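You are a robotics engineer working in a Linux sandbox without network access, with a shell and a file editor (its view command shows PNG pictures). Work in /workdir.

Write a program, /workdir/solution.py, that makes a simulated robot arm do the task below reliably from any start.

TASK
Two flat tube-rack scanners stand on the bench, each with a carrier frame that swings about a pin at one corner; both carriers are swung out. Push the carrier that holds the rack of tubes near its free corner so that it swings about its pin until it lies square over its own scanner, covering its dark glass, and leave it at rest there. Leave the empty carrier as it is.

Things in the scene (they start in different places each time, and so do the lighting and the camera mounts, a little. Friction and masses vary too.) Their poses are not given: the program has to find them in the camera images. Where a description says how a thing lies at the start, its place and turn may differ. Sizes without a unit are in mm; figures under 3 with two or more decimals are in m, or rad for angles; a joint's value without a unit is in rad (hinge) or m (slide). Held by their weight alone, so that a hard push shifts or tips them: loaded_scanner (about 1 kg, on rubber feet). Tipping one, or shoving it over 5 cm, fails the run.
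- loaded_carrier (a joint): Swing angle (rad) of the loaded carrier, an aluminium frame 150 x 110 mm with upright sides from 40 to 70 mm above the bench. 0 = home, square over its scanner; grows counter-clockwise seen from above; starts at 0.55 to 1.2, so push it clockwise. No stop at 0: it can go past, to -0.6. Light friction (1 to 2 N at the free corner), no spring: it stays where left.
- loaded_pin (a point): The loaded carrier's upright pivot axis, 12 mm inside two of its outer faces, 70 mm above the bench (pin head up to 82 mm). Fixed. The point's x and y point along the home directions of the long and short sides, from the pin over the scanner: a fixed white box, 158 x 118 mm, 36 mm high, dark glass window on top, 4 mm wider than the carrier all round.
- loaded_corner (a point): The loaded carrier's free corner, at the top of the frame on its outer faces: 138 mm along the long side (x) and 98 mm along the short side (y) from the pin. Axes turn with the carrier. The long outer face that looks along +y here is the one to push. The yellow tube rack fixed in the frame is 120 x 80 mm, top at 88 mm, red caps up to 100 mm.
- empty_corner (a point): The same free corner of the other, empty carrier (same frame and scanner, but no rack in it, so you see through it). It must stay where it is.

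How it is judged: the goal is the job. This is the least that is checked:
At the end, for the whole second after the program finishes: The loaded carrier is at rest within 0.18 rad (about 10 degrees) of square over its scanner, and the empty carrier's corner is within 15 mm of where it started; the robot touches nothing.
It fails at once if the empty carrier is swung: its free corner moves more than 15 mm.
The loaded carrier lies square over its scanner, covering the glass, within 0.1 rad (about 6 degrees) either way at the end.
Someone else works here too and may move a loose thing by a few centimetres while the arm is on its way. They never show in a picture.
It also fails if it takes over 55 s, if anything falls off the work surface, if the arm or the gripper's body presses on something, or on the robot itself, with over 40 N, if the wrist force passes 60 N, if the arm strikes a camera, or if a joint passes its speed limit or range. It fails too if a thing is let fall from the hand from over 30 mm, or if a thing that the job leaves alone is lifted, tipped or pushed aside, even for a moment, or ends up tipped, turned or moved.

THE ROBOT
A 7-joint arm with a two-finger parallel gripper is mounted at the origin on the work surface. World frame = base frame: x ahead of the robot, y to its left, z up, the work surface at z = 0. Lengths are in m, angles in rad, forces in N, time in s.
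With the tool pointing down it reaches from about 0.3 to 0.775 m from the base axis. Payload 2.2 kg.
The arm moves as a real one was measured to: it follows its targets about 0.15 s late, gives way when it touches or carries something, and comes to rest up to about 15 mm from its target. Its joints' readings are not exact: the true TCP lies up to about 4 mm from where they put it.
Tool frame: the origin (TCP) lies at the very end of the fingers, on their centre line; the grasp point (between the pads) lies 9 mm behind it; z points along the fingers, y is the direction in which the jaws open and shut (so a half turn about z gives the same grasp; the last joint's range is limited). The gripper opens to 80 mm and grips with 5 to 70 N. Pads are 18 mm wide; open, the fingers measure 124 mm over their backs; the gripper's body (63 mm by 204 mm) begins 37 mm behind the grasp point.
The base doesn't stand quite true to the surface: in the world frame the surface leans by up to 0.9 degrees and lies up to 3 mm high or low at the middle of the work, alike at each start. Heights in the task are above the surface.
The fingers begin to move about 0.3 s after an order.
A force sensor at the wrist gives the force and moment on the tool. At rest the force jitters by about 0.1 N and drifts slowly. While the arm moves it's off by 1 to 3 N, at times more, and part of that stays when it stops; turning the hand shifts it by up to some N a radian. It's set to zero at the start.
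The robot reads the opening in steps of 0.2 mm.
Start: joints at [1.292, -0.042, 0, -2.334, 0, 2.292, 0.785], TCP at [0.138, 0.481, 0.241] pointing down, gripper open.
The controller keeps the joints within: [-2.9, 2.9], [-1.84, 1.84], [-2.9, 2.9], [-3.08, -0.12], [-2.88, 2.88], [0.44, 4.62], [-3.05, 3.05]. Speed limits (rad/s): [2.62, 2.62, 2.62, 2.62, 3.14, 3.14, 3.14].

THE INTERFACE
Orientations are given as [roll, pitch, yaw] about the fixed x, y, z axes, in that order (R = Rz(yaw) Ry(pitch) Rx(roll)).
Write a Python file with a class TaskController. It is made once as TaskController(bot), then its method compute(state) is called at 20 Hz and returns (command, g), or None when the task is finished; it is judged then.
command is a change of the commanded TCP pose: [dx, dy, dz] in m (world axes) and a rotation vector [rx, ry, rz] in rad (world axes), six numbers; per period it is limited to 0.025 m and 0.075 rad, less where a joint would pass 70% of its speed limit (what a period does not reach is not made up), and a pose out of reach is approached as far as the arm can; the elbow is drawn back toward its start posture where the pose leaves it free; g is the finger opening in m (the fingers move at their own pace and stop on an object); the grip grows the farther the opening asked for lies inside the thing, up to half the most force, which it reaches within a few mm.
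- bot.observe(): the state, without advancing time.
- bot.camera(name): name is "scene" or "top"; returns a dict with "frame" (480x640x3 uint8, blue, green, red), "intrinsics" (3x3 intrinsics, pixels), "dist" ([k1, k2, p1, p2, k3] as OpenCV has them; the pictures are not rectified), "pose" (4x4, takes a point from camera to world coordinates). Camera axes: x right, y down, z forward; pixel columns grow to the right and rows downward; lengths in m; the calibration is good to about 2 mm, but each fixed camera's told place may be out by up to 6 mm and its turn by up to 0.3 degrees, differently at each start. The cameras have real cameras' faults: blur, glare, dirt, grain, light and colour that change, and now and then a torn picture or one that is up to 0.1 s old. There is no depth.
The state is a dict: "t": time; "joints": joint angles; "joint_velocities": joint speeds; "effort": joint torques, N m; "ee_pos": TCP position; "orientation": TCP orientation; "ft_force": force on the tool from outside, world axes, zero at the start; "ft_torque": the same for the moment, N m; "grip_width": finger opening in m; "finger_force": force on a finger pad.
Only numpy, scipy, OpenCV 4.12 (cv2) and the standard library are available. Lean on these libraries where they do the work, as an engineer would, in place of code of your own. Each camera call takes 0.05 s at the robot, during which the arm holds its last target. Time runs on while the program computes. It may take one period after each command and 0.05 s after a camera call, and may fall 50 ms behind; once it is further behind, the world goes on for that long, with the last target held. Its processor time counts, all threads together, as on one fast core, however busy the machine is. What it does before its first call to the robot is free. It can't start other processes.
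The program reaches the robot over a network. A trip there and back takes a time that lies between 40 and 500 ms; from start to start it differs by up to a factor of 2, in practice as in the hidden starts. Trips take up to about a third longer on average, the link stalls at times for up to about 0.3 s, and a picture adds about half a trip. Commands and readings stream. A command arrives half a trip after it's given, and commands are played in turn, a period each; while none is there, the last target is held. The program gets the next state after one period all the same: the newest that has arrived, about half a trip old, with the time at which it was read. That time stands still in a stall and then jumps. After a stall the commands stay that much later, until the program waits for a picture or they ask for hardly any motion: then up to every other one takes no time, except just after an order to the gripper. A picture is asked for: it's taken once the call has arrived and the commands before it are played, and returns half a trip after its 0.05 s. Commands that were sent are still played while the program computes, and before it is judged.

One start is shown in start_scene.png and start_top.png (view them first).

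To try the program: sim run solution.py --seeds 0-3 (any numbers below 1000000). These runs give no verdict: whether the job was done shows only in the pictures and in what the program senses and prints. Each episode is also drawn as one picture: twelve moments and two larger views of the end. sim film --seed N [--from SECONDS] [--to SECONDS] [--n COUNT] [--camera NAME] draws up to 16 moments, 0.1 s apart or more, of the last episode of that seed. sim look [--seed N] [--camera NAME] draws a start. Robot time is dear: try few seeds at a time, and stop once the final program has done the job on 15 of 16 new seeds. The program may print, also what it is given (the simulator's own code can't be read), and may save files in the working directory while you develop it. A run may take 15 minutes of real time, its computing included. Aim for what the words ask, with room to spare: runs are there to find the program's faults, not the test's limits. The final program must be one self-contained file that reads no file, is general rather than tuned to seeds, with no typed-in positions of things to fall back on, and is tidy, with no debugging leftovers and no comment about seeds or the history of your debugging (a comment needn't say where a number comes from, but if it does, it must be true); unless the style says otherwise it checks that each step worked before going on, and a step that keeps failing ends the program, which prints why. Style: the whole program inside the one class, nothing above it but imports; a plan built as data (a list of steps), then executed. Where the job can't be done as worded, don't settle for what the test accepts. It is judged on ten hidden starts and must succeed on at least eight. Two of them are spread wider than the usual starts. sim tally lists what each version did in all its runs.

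View /workdir/start_scene.png

View /workdir/start_top.png

```bash
cd /workdir; ls -la; sim --help; sim run --help; sim look --help; sim film --help; nproc; python3 -c "import cv2,scipy;print(cv2.__version__,scipy.__version__)"
```

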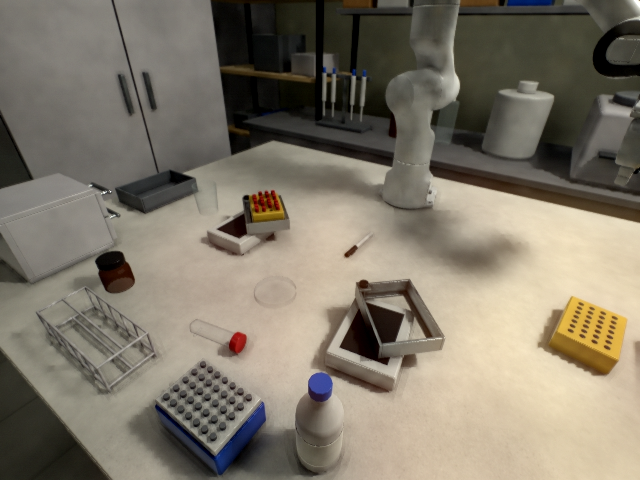

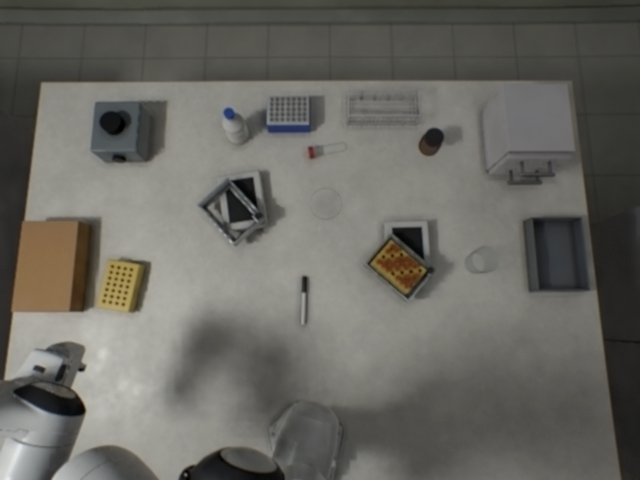

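```text
total 708
drwxr-xr-x  3 agent agent   4096 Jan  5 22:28 .
drwxr-xr-x 23 root  root    4096 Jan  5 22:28 ..
drwxr-xr-x  2 agent agent   4096 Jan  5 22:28 pics
-rw-r--r--  1 agent agent 404188 Jan  1  1970 start_scene.png
-rw-r--r--  1 agent agent 305357 Jan  1  1970 start_top.png
usage: sim [-h] {run,look,film,tally} ...

positional arguments:
  {run,look,film,tally}

options:
  -h, --help            show this help message and exit
usage: sim run [-h] [--seeds SEEDS] [--film] program

positional arguments:
  program

options:
  -h, --help     show this help message and exit
  --seeds SEEDS
  --film
usage: sim look [-h] [--seed SEED] [--camera CAMERA]

options:
  -h, --help       show this help message and exit
  --seed SEED
  --camera CAMERA
usage: sim film [-h] [--seed SEED] [--from START] [--to STOP] [--n N]
                [--camera CAMERA]

options:
  -h, --help       show this help message and exit
  --seed SEED
  --from START
  --to STOP
  --n N
  --camera CAMERA
4
4.12.0 1.16.1
```

```bash
cd /workdir; mkdir -p data; cat > grab.py <<'E'
import numpy as np, pickle, time, os
class TaskController:
    def __init__(s,bot): s.bot=bot
    def compute(s,st):
        d={'st':st,'top':[],'scene':[]}
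        for i in range(2):
            for n in('top','scene'):
                d[n].append(s.bot.camera(n)); print(s.bot.observe()['t'],end=' ')
        f='data/%d.pkl'%time.time_ns()
        pickle.dump(d,open(f,'wb'))
        np.set_printoptions(precision=4,suppress=True)
        print(f)
        for n in('top','scene'): print(d[n][0]['intrinsics'].ravel(),d[n][0]['dist'],d[n][0]['pose'][:3].ravel())
        print(st)
        return None
E
time sim run grab.py --seeds 0-3; ls data pics; sim look --seed 5; sim tally
```

```text
seed 0: ran (2.74 s)
  peaks (forces smoothed over 0.04 s; joint_speed as a share of its limit): {'wrist_N': 0.03, 'joint_speed': 0.0}
  printed:
    0.2667 0.625 0.9833 1.3417 data/1799188396201771343.pkl
    [439.7733   0.     319.5      0.     439.7733 239.5      0.       0.
       1.    ] [-0.05  0.06  0.    0.    0.  ] [-0.0253 -0.9756  0.218   0.2619 -0.9997  0.0263  0.0016 -0.0344 -0.0073
     -0.2179 -0.976   1.1845]
    [332.1333   0.     319.5      0.     332.1333 239.5      0.       0.
       1.    ] [0.0016 0.     0.     0.     0.    ] [-0.5638  0.516  -0.6449  0.9742  0.8259  0.3595 -0.4344  0.3032  0.0077
     -0.7775 -0.6288  0.5261]
    {'t': 0.0, 'joints': array([ 1.2919, -0.0379,  0.0001, -2.3336, -0.    ,  2.2925,  0.7854]), 'joint_velocities': array([-0.0021, -0.0007, -0.0018, -0.0001,  0.0011,  0.0031,  0.0002]), 'effort': array([  0.1667, -27.7008,   0.146 ,  21.1728,   0.4643,   2.4108,
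            -0.0712]), 'ee_pos': array([0.1376, 0.4806, 0.2396]), 'orientation': array([3.1416, 0.0032, 1.292 ]), 'ft_force': array([0., 0., 0.]), 'ft_torque': array([-0.0032, -0.0021, -0.0048]), 'finger_force': 0.0, 'grip_width': 0.080496}
seed 1: ran (2.44 s)
  peaks (forces smoothed over 0.04 s; joint_speed as a share of its limit): {'wrist_N': 0.03, 'joint_speed': 0.0}
  printed:
    0.2083 0.5 0.7833 1.0667 data/1799188395952362648.pkl
    [439.7733   0.     319.5      0.     439.7733 239.5      0.       0.
       1.    ] [-0.05  0.06  0.    0.    0.  ] [-0.0398 -0.9734  0.2257  0.2442 -0.9991  0.0421  0.0054 -0.0239 -0.0148
     -0.2253 -0.9742  1.2055]
    [332.1333   0.     319.5      0.     332.1333 239.5      0.       0.
       1.    ] [0.0016 0.     0.     0.     0.    ] [-0.5227  0.5178 -0.6773  0.9773  0.8525  0.3241 -0.4101  0.2819  0.0071
     -0.7917 -0.6108  0.4877]
    {'t': 0.0, 'joints': array([ 1.2919, -0.0379,  0.0001, -2.3336,  0.    ,  2.2925,  0.7854]), 'joint_velocities': array([-0.0018,  0.0001,  0.0022,  0.0017,  0.0014,  0.0015,  0.0008]), 'effort': array([  0.1678, -27.6924,   0.1501,  21.1829,   0.4718,   2.414 ,
            -0.0713]), 'ee_pos': array([0.1376, 0.4806, 0.2396]), 'orientation': array([3.1416, 0.0032, 1.292 ]), 'ft_force': array([0., 0., 0.]), 'ft_torque': array([ 0.0048, -0.0109,  0.0032]), 'finger_force': 0.0, 'grip_width': 0.080496}
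seed 2: ran (2.61 s)
  peaks (forces smoothed over 0.04 s; joint_speed as a share of its limit): {'wrist_N': 0.03, 'joint_speed': 0.0}
  printed:
    0.2333 0.5583 0.8917 1.2167 data/1799188396027874573.pkl
    [439.7733   0.     319.5      0.     439.7733 239.5      0.       0.
       1.    ] [-0.05  0.06  0.    0.    0.  ] [-0.1035 -0.9697  0.2212  0.2556 -0.9946  0.1017 -0.0199 -0.007  -0.0032
     -0.2221 -0.975   1.211 ]
    [332.1333   0.     319.5      0.     332.1333 239.5      0.       0.
       1.    ] [0.0016 0.     0.     0.     0.    ] [-0.5655  0.5135 -0.6453  0.9936  0.8245  0.3332 -0.4574  0.3094 -0.0198
     -0.7907 -0.6119  0.5121]
    {'t': 0.0, 'joints': array([ 1.2919, -0.0379,  0.0001, -2.3336, -0.    ,  2.2926,  0.7854]), 'joint_velocities': array([ 0.0013,  0.0009,  0.0012, -0.0017,  0.0011,  0.0005,  0.0002]), 'effort': array([  0.1665, -27.7002,   0.1375,  21.1727,   0.4666,   2.4114,
            -0.0803]), 'ee_pos': array([0.1376, 0.4806, 0.2396]), 'orientation': array([3.1416, 0.0032, 1.292 ]), 'ft_force': array([0., 0., 0.]), 'ft_torque': array([ 0.0012,  0.0063, -0.0034]), 'finger_force': 0.0, 'grip_width': 0.080496}
seed 3: ran (2.77 s)
  peaks (forces smoothed over 0.04 s; joint_speed as a share of its limit): {'wrist_N': 0.03, 'joint_speed': 0.0}
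  printed:
    0.2667 0.6333 1.0 1.3667 data/1799188396136985357.pkl
    [439.7733   0.     319.5      0.     439.7733 239.5      0.       0.
       1.    ] [-0.05  0.06  0.    0.    0.  ] [ 0.0231 -0.9812  0.1915  0.2686 -0.9997 -0.0206  0.0149 -0.0238 -0.0107
     -0.1918 -0.9814  1.2119]
    [332.1333   0.     319.5      0.     332.1333 239.5      0.       0.
       1.    ] [0.0016 0.     0.     0.     0.    ] [-0.5522  0.5196 -0.6519  0.9929  0.8337  0.3374 -0.4372  0.2939 -0.0072
     -0.7849 -0.6196  0.5132]
    {'t': 0.0, 'joints': array([ 1.2919, -0.0379,  0.0001, -2.3336,  0.    ,  2.2925,  0.7854]), 'joint_velocities': array([ 0.0002,  0.0013, -0.0005, -0.0012,  0.0001, -0.0013, -0.0001]), 'effort': array([  0.1751, -27.6966,   0.1419,  21.165 ,   0.4664,   2.4163,
            -0.0696]), 'ee_pos': array([0.1376, 0.4806, 0.2396]), 'orientation': array([-3.1416,  0.0032,  1.292 ]), 'ft_force': array([0., 0., 0.]), 'ft_torque': array([-0.0032, -0.0044, -0.0067]), 'finger_force': 0.0, 'grip_width': 0.080496}
4 run
data:
1799188395952362648.pkl
1799188396027874573.pkl
1799188396136985357.pkl
1799188396201771343.pkl

pics:
picture: /workdir/pics/look_1.png
version 1, grab.py: 4 runs, on seeds 0-3; peak wrist force 0 N, highest fall 0 mm, largest shift of a thing to be left alone 0 mm
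The program as it stands hasn't run.

real	0m4.792s
user	0m0.016s
sys	0m0.008s
```

```bash
cd /workdir; cat > grab.py <<'E'
import numpy as np, pickle, time, os
class TaskController:
    def __init__(s,bot): s.bot=bot
    def compute(s,st):
        d={'st':st,'top':[],'scene':[]}
        for n in('top','scene'):
            d[n].append(s.bot.camera(n))
        f='data/%d.pkl'%time.time_ns()
        pickle.dump(d,open(f,'wb'))
        print(f)
        return None
E
mv data/1799188396201771343.pkl data/s0.pkl; mv data/1799188395952362648.pkl data/s1.pkl; mv data/1799188396027874573.pkl data/s2.pkl; mv data/1799188396136985357.pkl data/s3.pkl
sim run grab.py --seeds 4-23 | awk '/^seed/{s=$2;sub(":","",s)} /data\//{system("mv "$1" data/s"s".pkl")}'; ls data
cat > mont.py <<'E'
import pickle,cv2,numpy as np
for n in('top','scene'):
  for k in range(2):
    im=[pickle.load(open(f'data/s{i}.pkl','rb'))[n][0]['frame'] for i in range(12*k,12*k+12)]
    cv2.imwrite(f'pics/m_{n}{k}.png',np.vstack([np.hstack(im[i:i+3]) for i in range(0,12,3)]))
E
python3 mont.py
```

View /workdir/pics/m_top0.png

View /workdir/pics/m_scene0.png

View /workdir/pics/look_1.png

```text
s0.pkl
s1.pkl
s10.pkl
s11.pkl
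s12.pkl
s13.pkl
s14.pkl
s15.pkl
s16.pkl
s17.pkl
s18.pkl
s19.pkl
s2.pkl
s20.pkl
s21.pkl
s22.pkl
s23.pkl
s3.pkl
s4.pkl
s5.pkl
s6.pkl
s7.pkl
s8.pkl
s9.pkl
```

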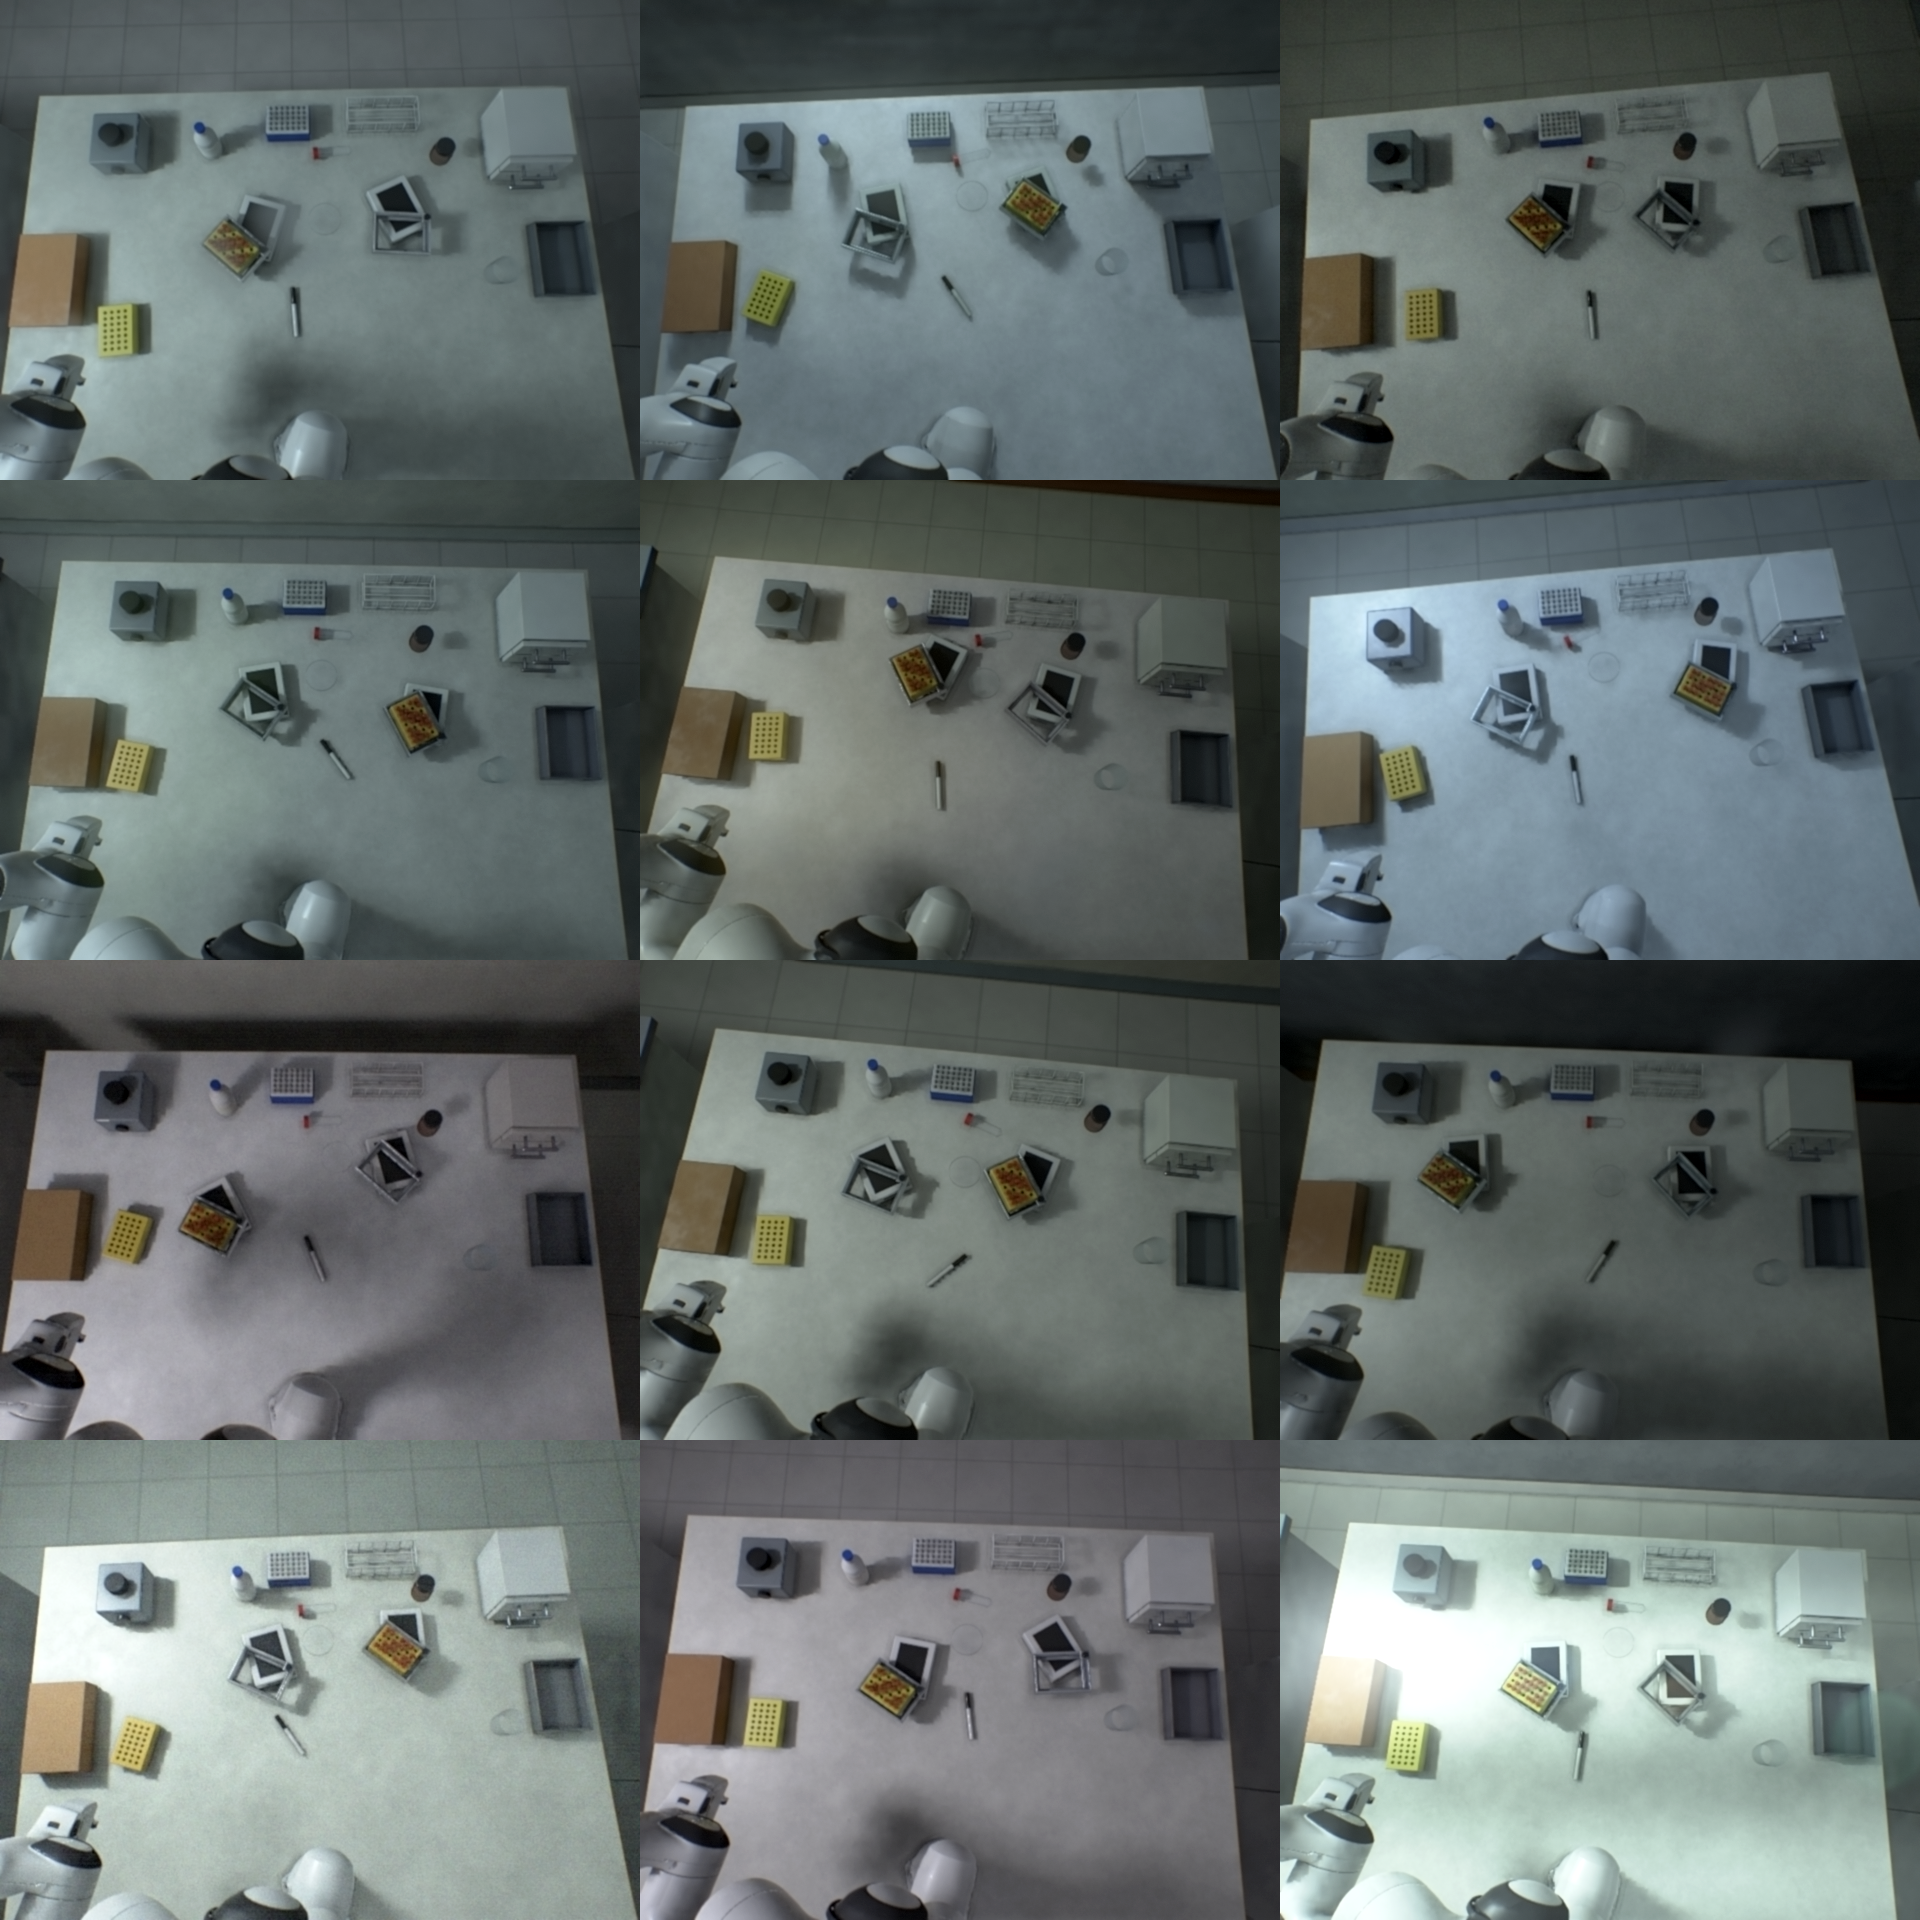

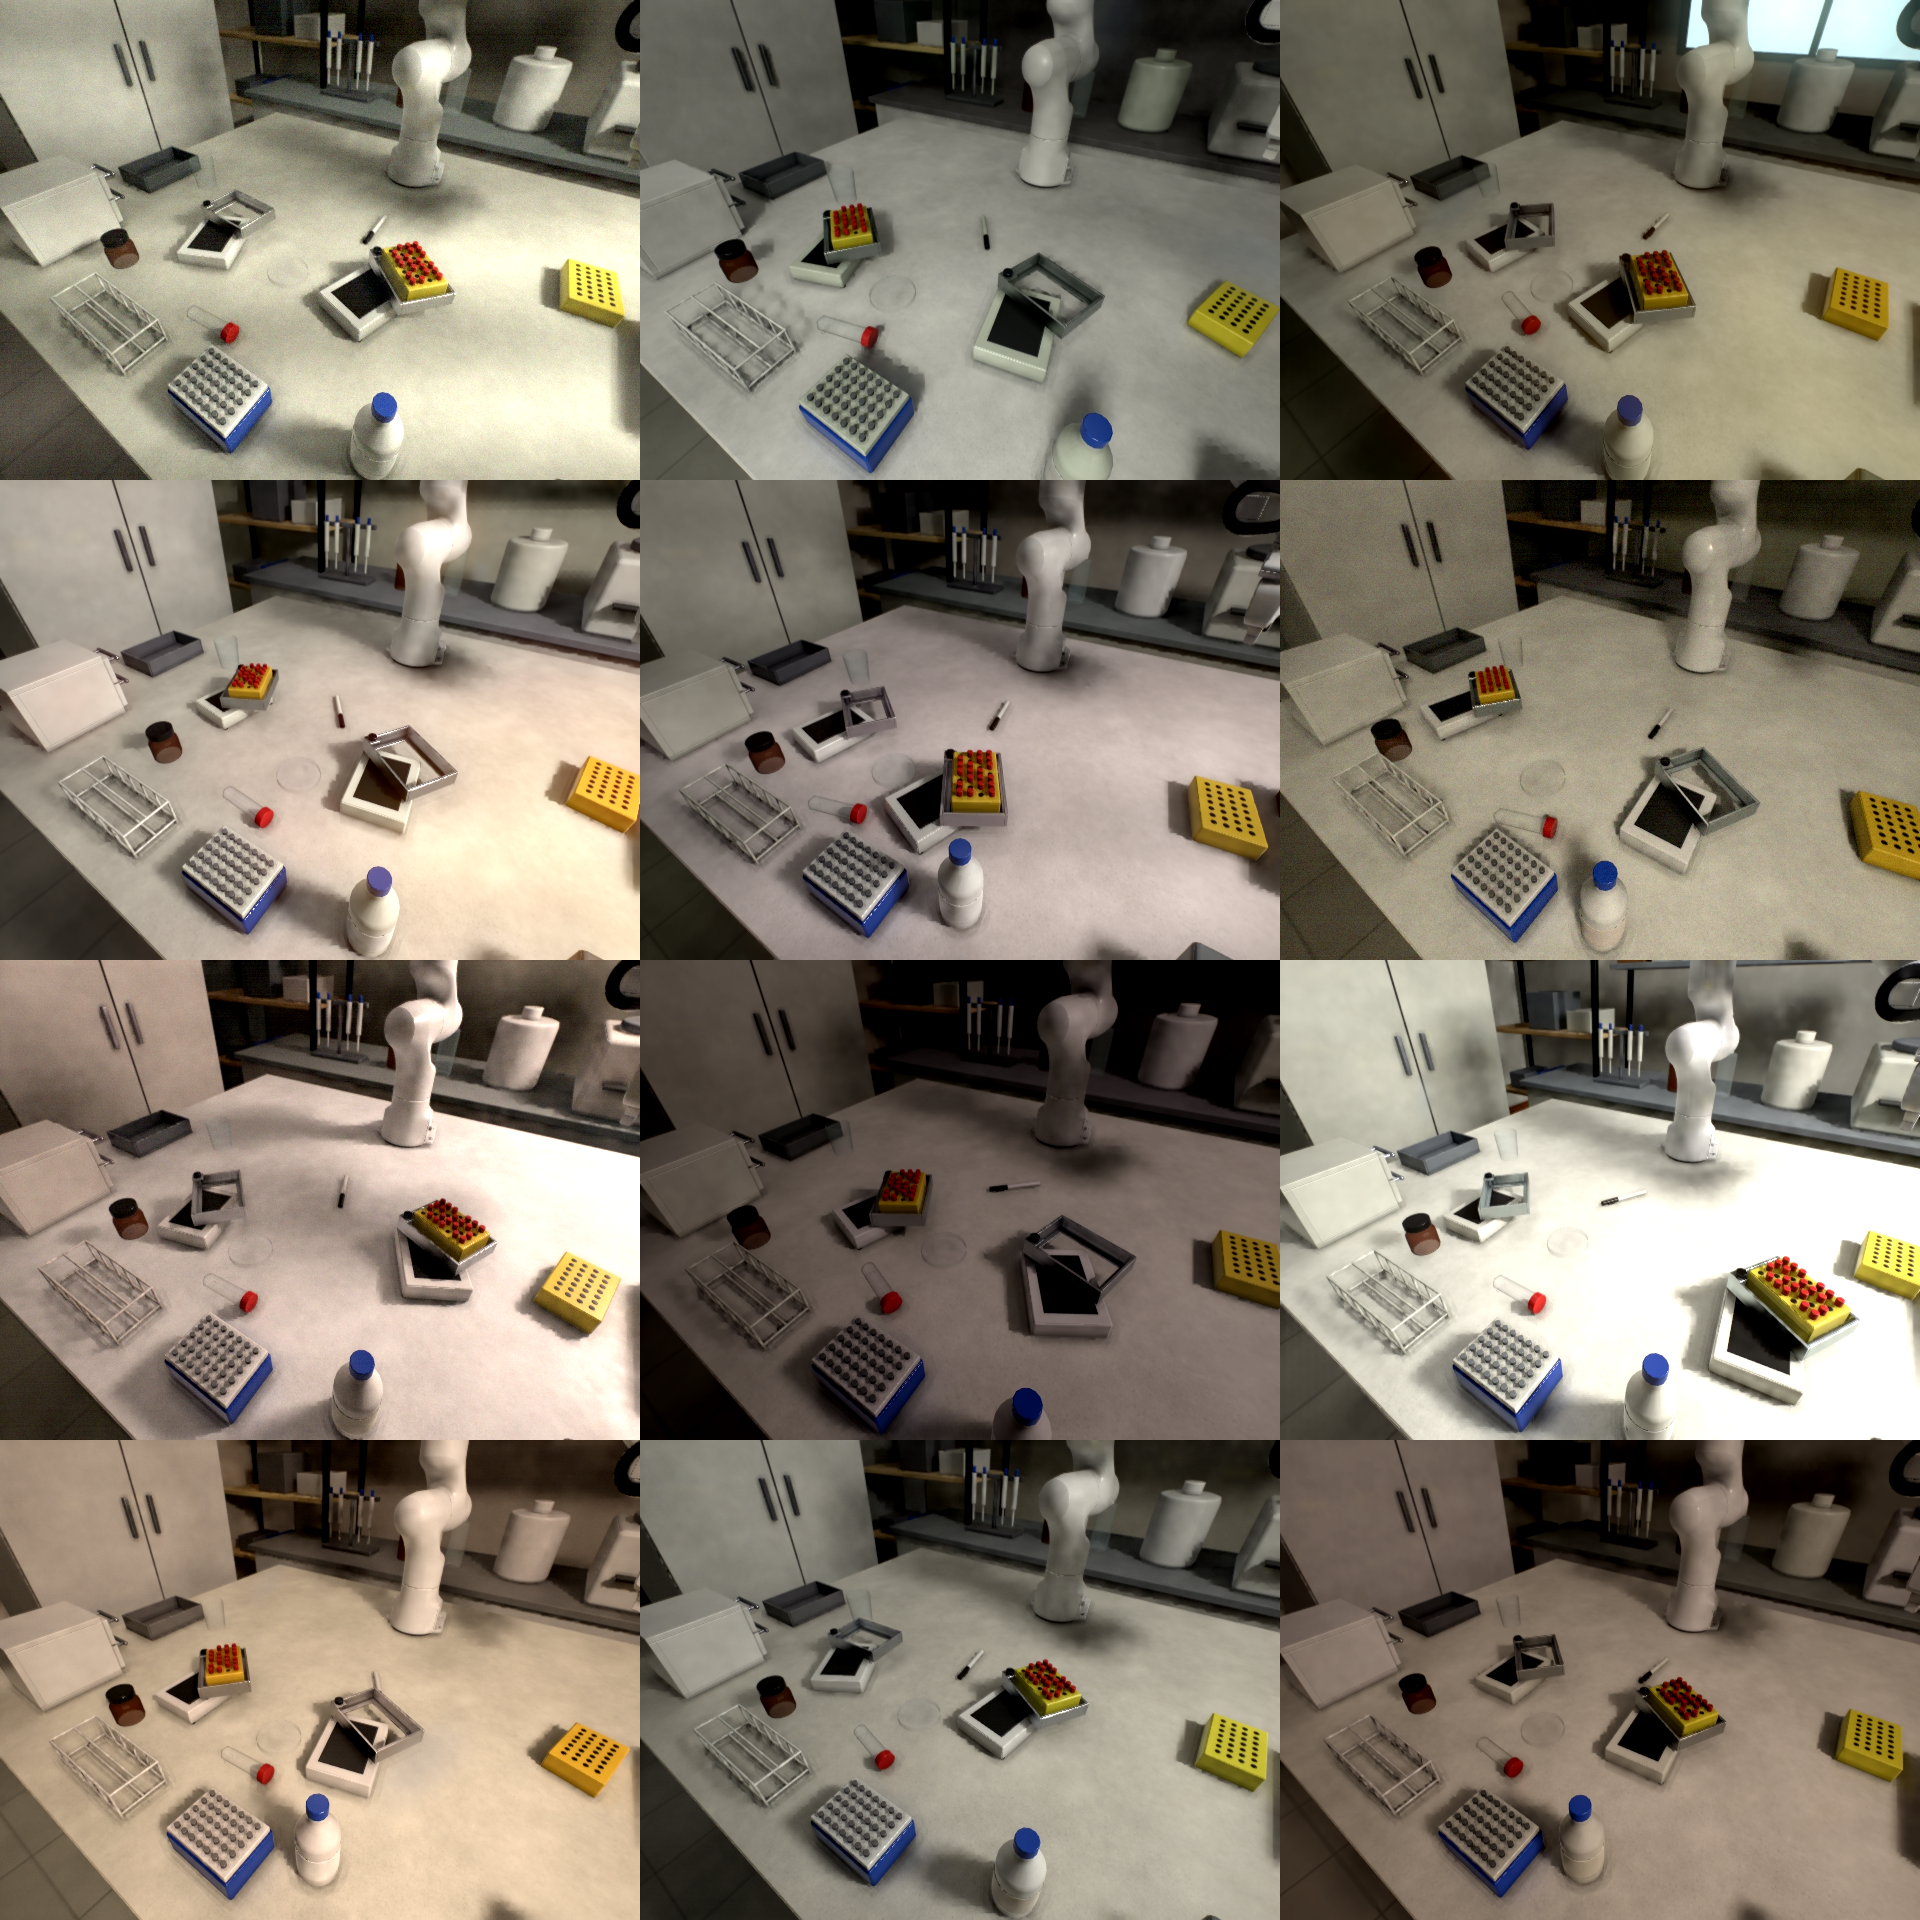

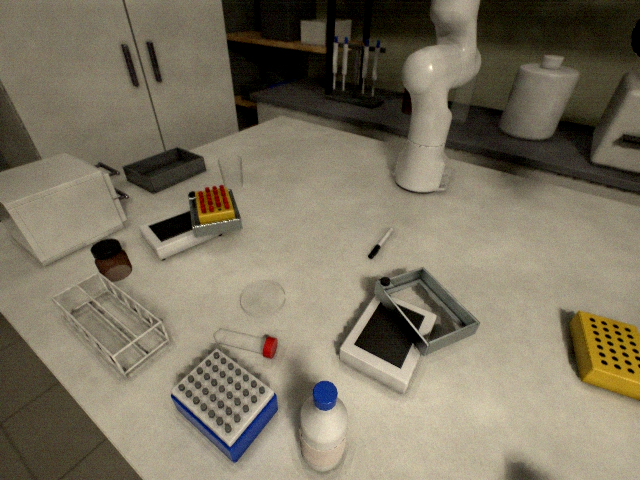

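```bash
cd /workdir; cat > z.py <<'E'
import pickle,cv2,numpy as np
def proj(c,P):
    T=np.linalg.inv(c['pose']); Q=P@T[:3,:3].T+T[:3,3]; x=Q[...,:2]/Q[...,2:]; r=(x*x).sum(-1,keepdims=True); k=c['dist']
    x=x*(1+k[0]*r+k[1]*r*r); K=c['intrinsics']; return x*[K[0,0],K[1,1]]+K[:2,2]
def ortho(c,xs,ys,z):
    X,Y=np.meshgrid(xs,ys,indexing='ij'); uv=proj(c,np.dstack([X,Y,X*0+z])).astype('f4')
    return cv2.remap(c['frame'],uv,None,cv2.INTER_CUBIC)
if __name__=='__main__':
  rows=[]
  for i in range(24):
    d=pickle.load(open(f'data/s{i}.pkl','rb')); t=d['top'][0]; s=d['scene'][0]
    xs=np.arange(.25,.8,.004); ys=np.arange(-.45,.45,.004)
    o=ortho(s,xs,ys,.095).astype('f4'); red=(o[...,2]>2*o[...,1]+15).astype('f4')
    o=ortho(t,xs,ys,.095).astype('f4'); w=(o[...,2]>1.2*o[...,0]+5).astype('f4')
    m=cv2.blur(red*w,(21,21)); a,b=np.unravel_index(m.argmax(),m.shape); c=np.array([xs[a]+.03,ys[b]-.02,.05]); print(i,c)
    ims=[]
    for cam in(t,s):
        u=proj(cam,c); h=.13*cam['intrinsics'][0,0]/(np.linalg.inv(cam['pose'])@np.r_[c,1])[2]; k=160/h
        im=cv2.warpAffine(cam['frame'],np.array([[k,0,160-k*u[0]],[0,k,160-k*u[1]]]),(320,320),flags=cv2.INTER_CUBIC)
        im=cv2.convertScaleAbs(im,alpha=240/np.percentile(im,98)); cv2.putText(im,str(i),(4,20),0,.7,(255,0,0),2); ims.append(im)
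    rows.append(np.hstack(ims))
  for k in range(2): cv2.imwrite(f'pics/z{k}.png',np.vstack([np.hstack(rows[i:i+3]) for i in range(12*k,12*k+12,3)]))
E
python3 z.py
```

View /workdir/pics/z0.png

View /workdir/pics/z1.png

```text
0 [0.516 0.162 0.05 ]
1 [ 0.632 -0.238  0.05 ]
2 [0.596 0.118 0.05 ]
3 [ 0.524 -0.262  0.05 ]
4 [0.648 0.102 0.05 ]
5 [ 0.588 -0.334  0.05 ]
6 [0.476 0.234 0.05 ]
7 [ 0.588 -0.158  0.05 ]
8 [0.588 0.342 0.05 ]
9 [ 0.62  -0.246  0.05 ]
10 [0.492 0.134 0.05 ]
11 [0.504 0.146 0.05 ]
12 [ 0.6   -0.266  0.05 ]
13 [ 0.504 -0.162  0.05 ]
14 [ 0.468 -0.33   0.05 ]
15 [0.544 0.306 0.05 ]
16 [ 0.456 -0.254  0.05 ]
17 [0.56  0.158 0.05 ]
18 [ 0.592 -0.21   0.05 ]
19 [ 0.624 -0.242  0.05 ]
20 [ 0.484 -0.226  0.05 ]
21 [0.544 0.254 0.05 ]
22 [ 0.588 -0.17   0.05 ]
23 [0.492 0.29  0.05 ]
```

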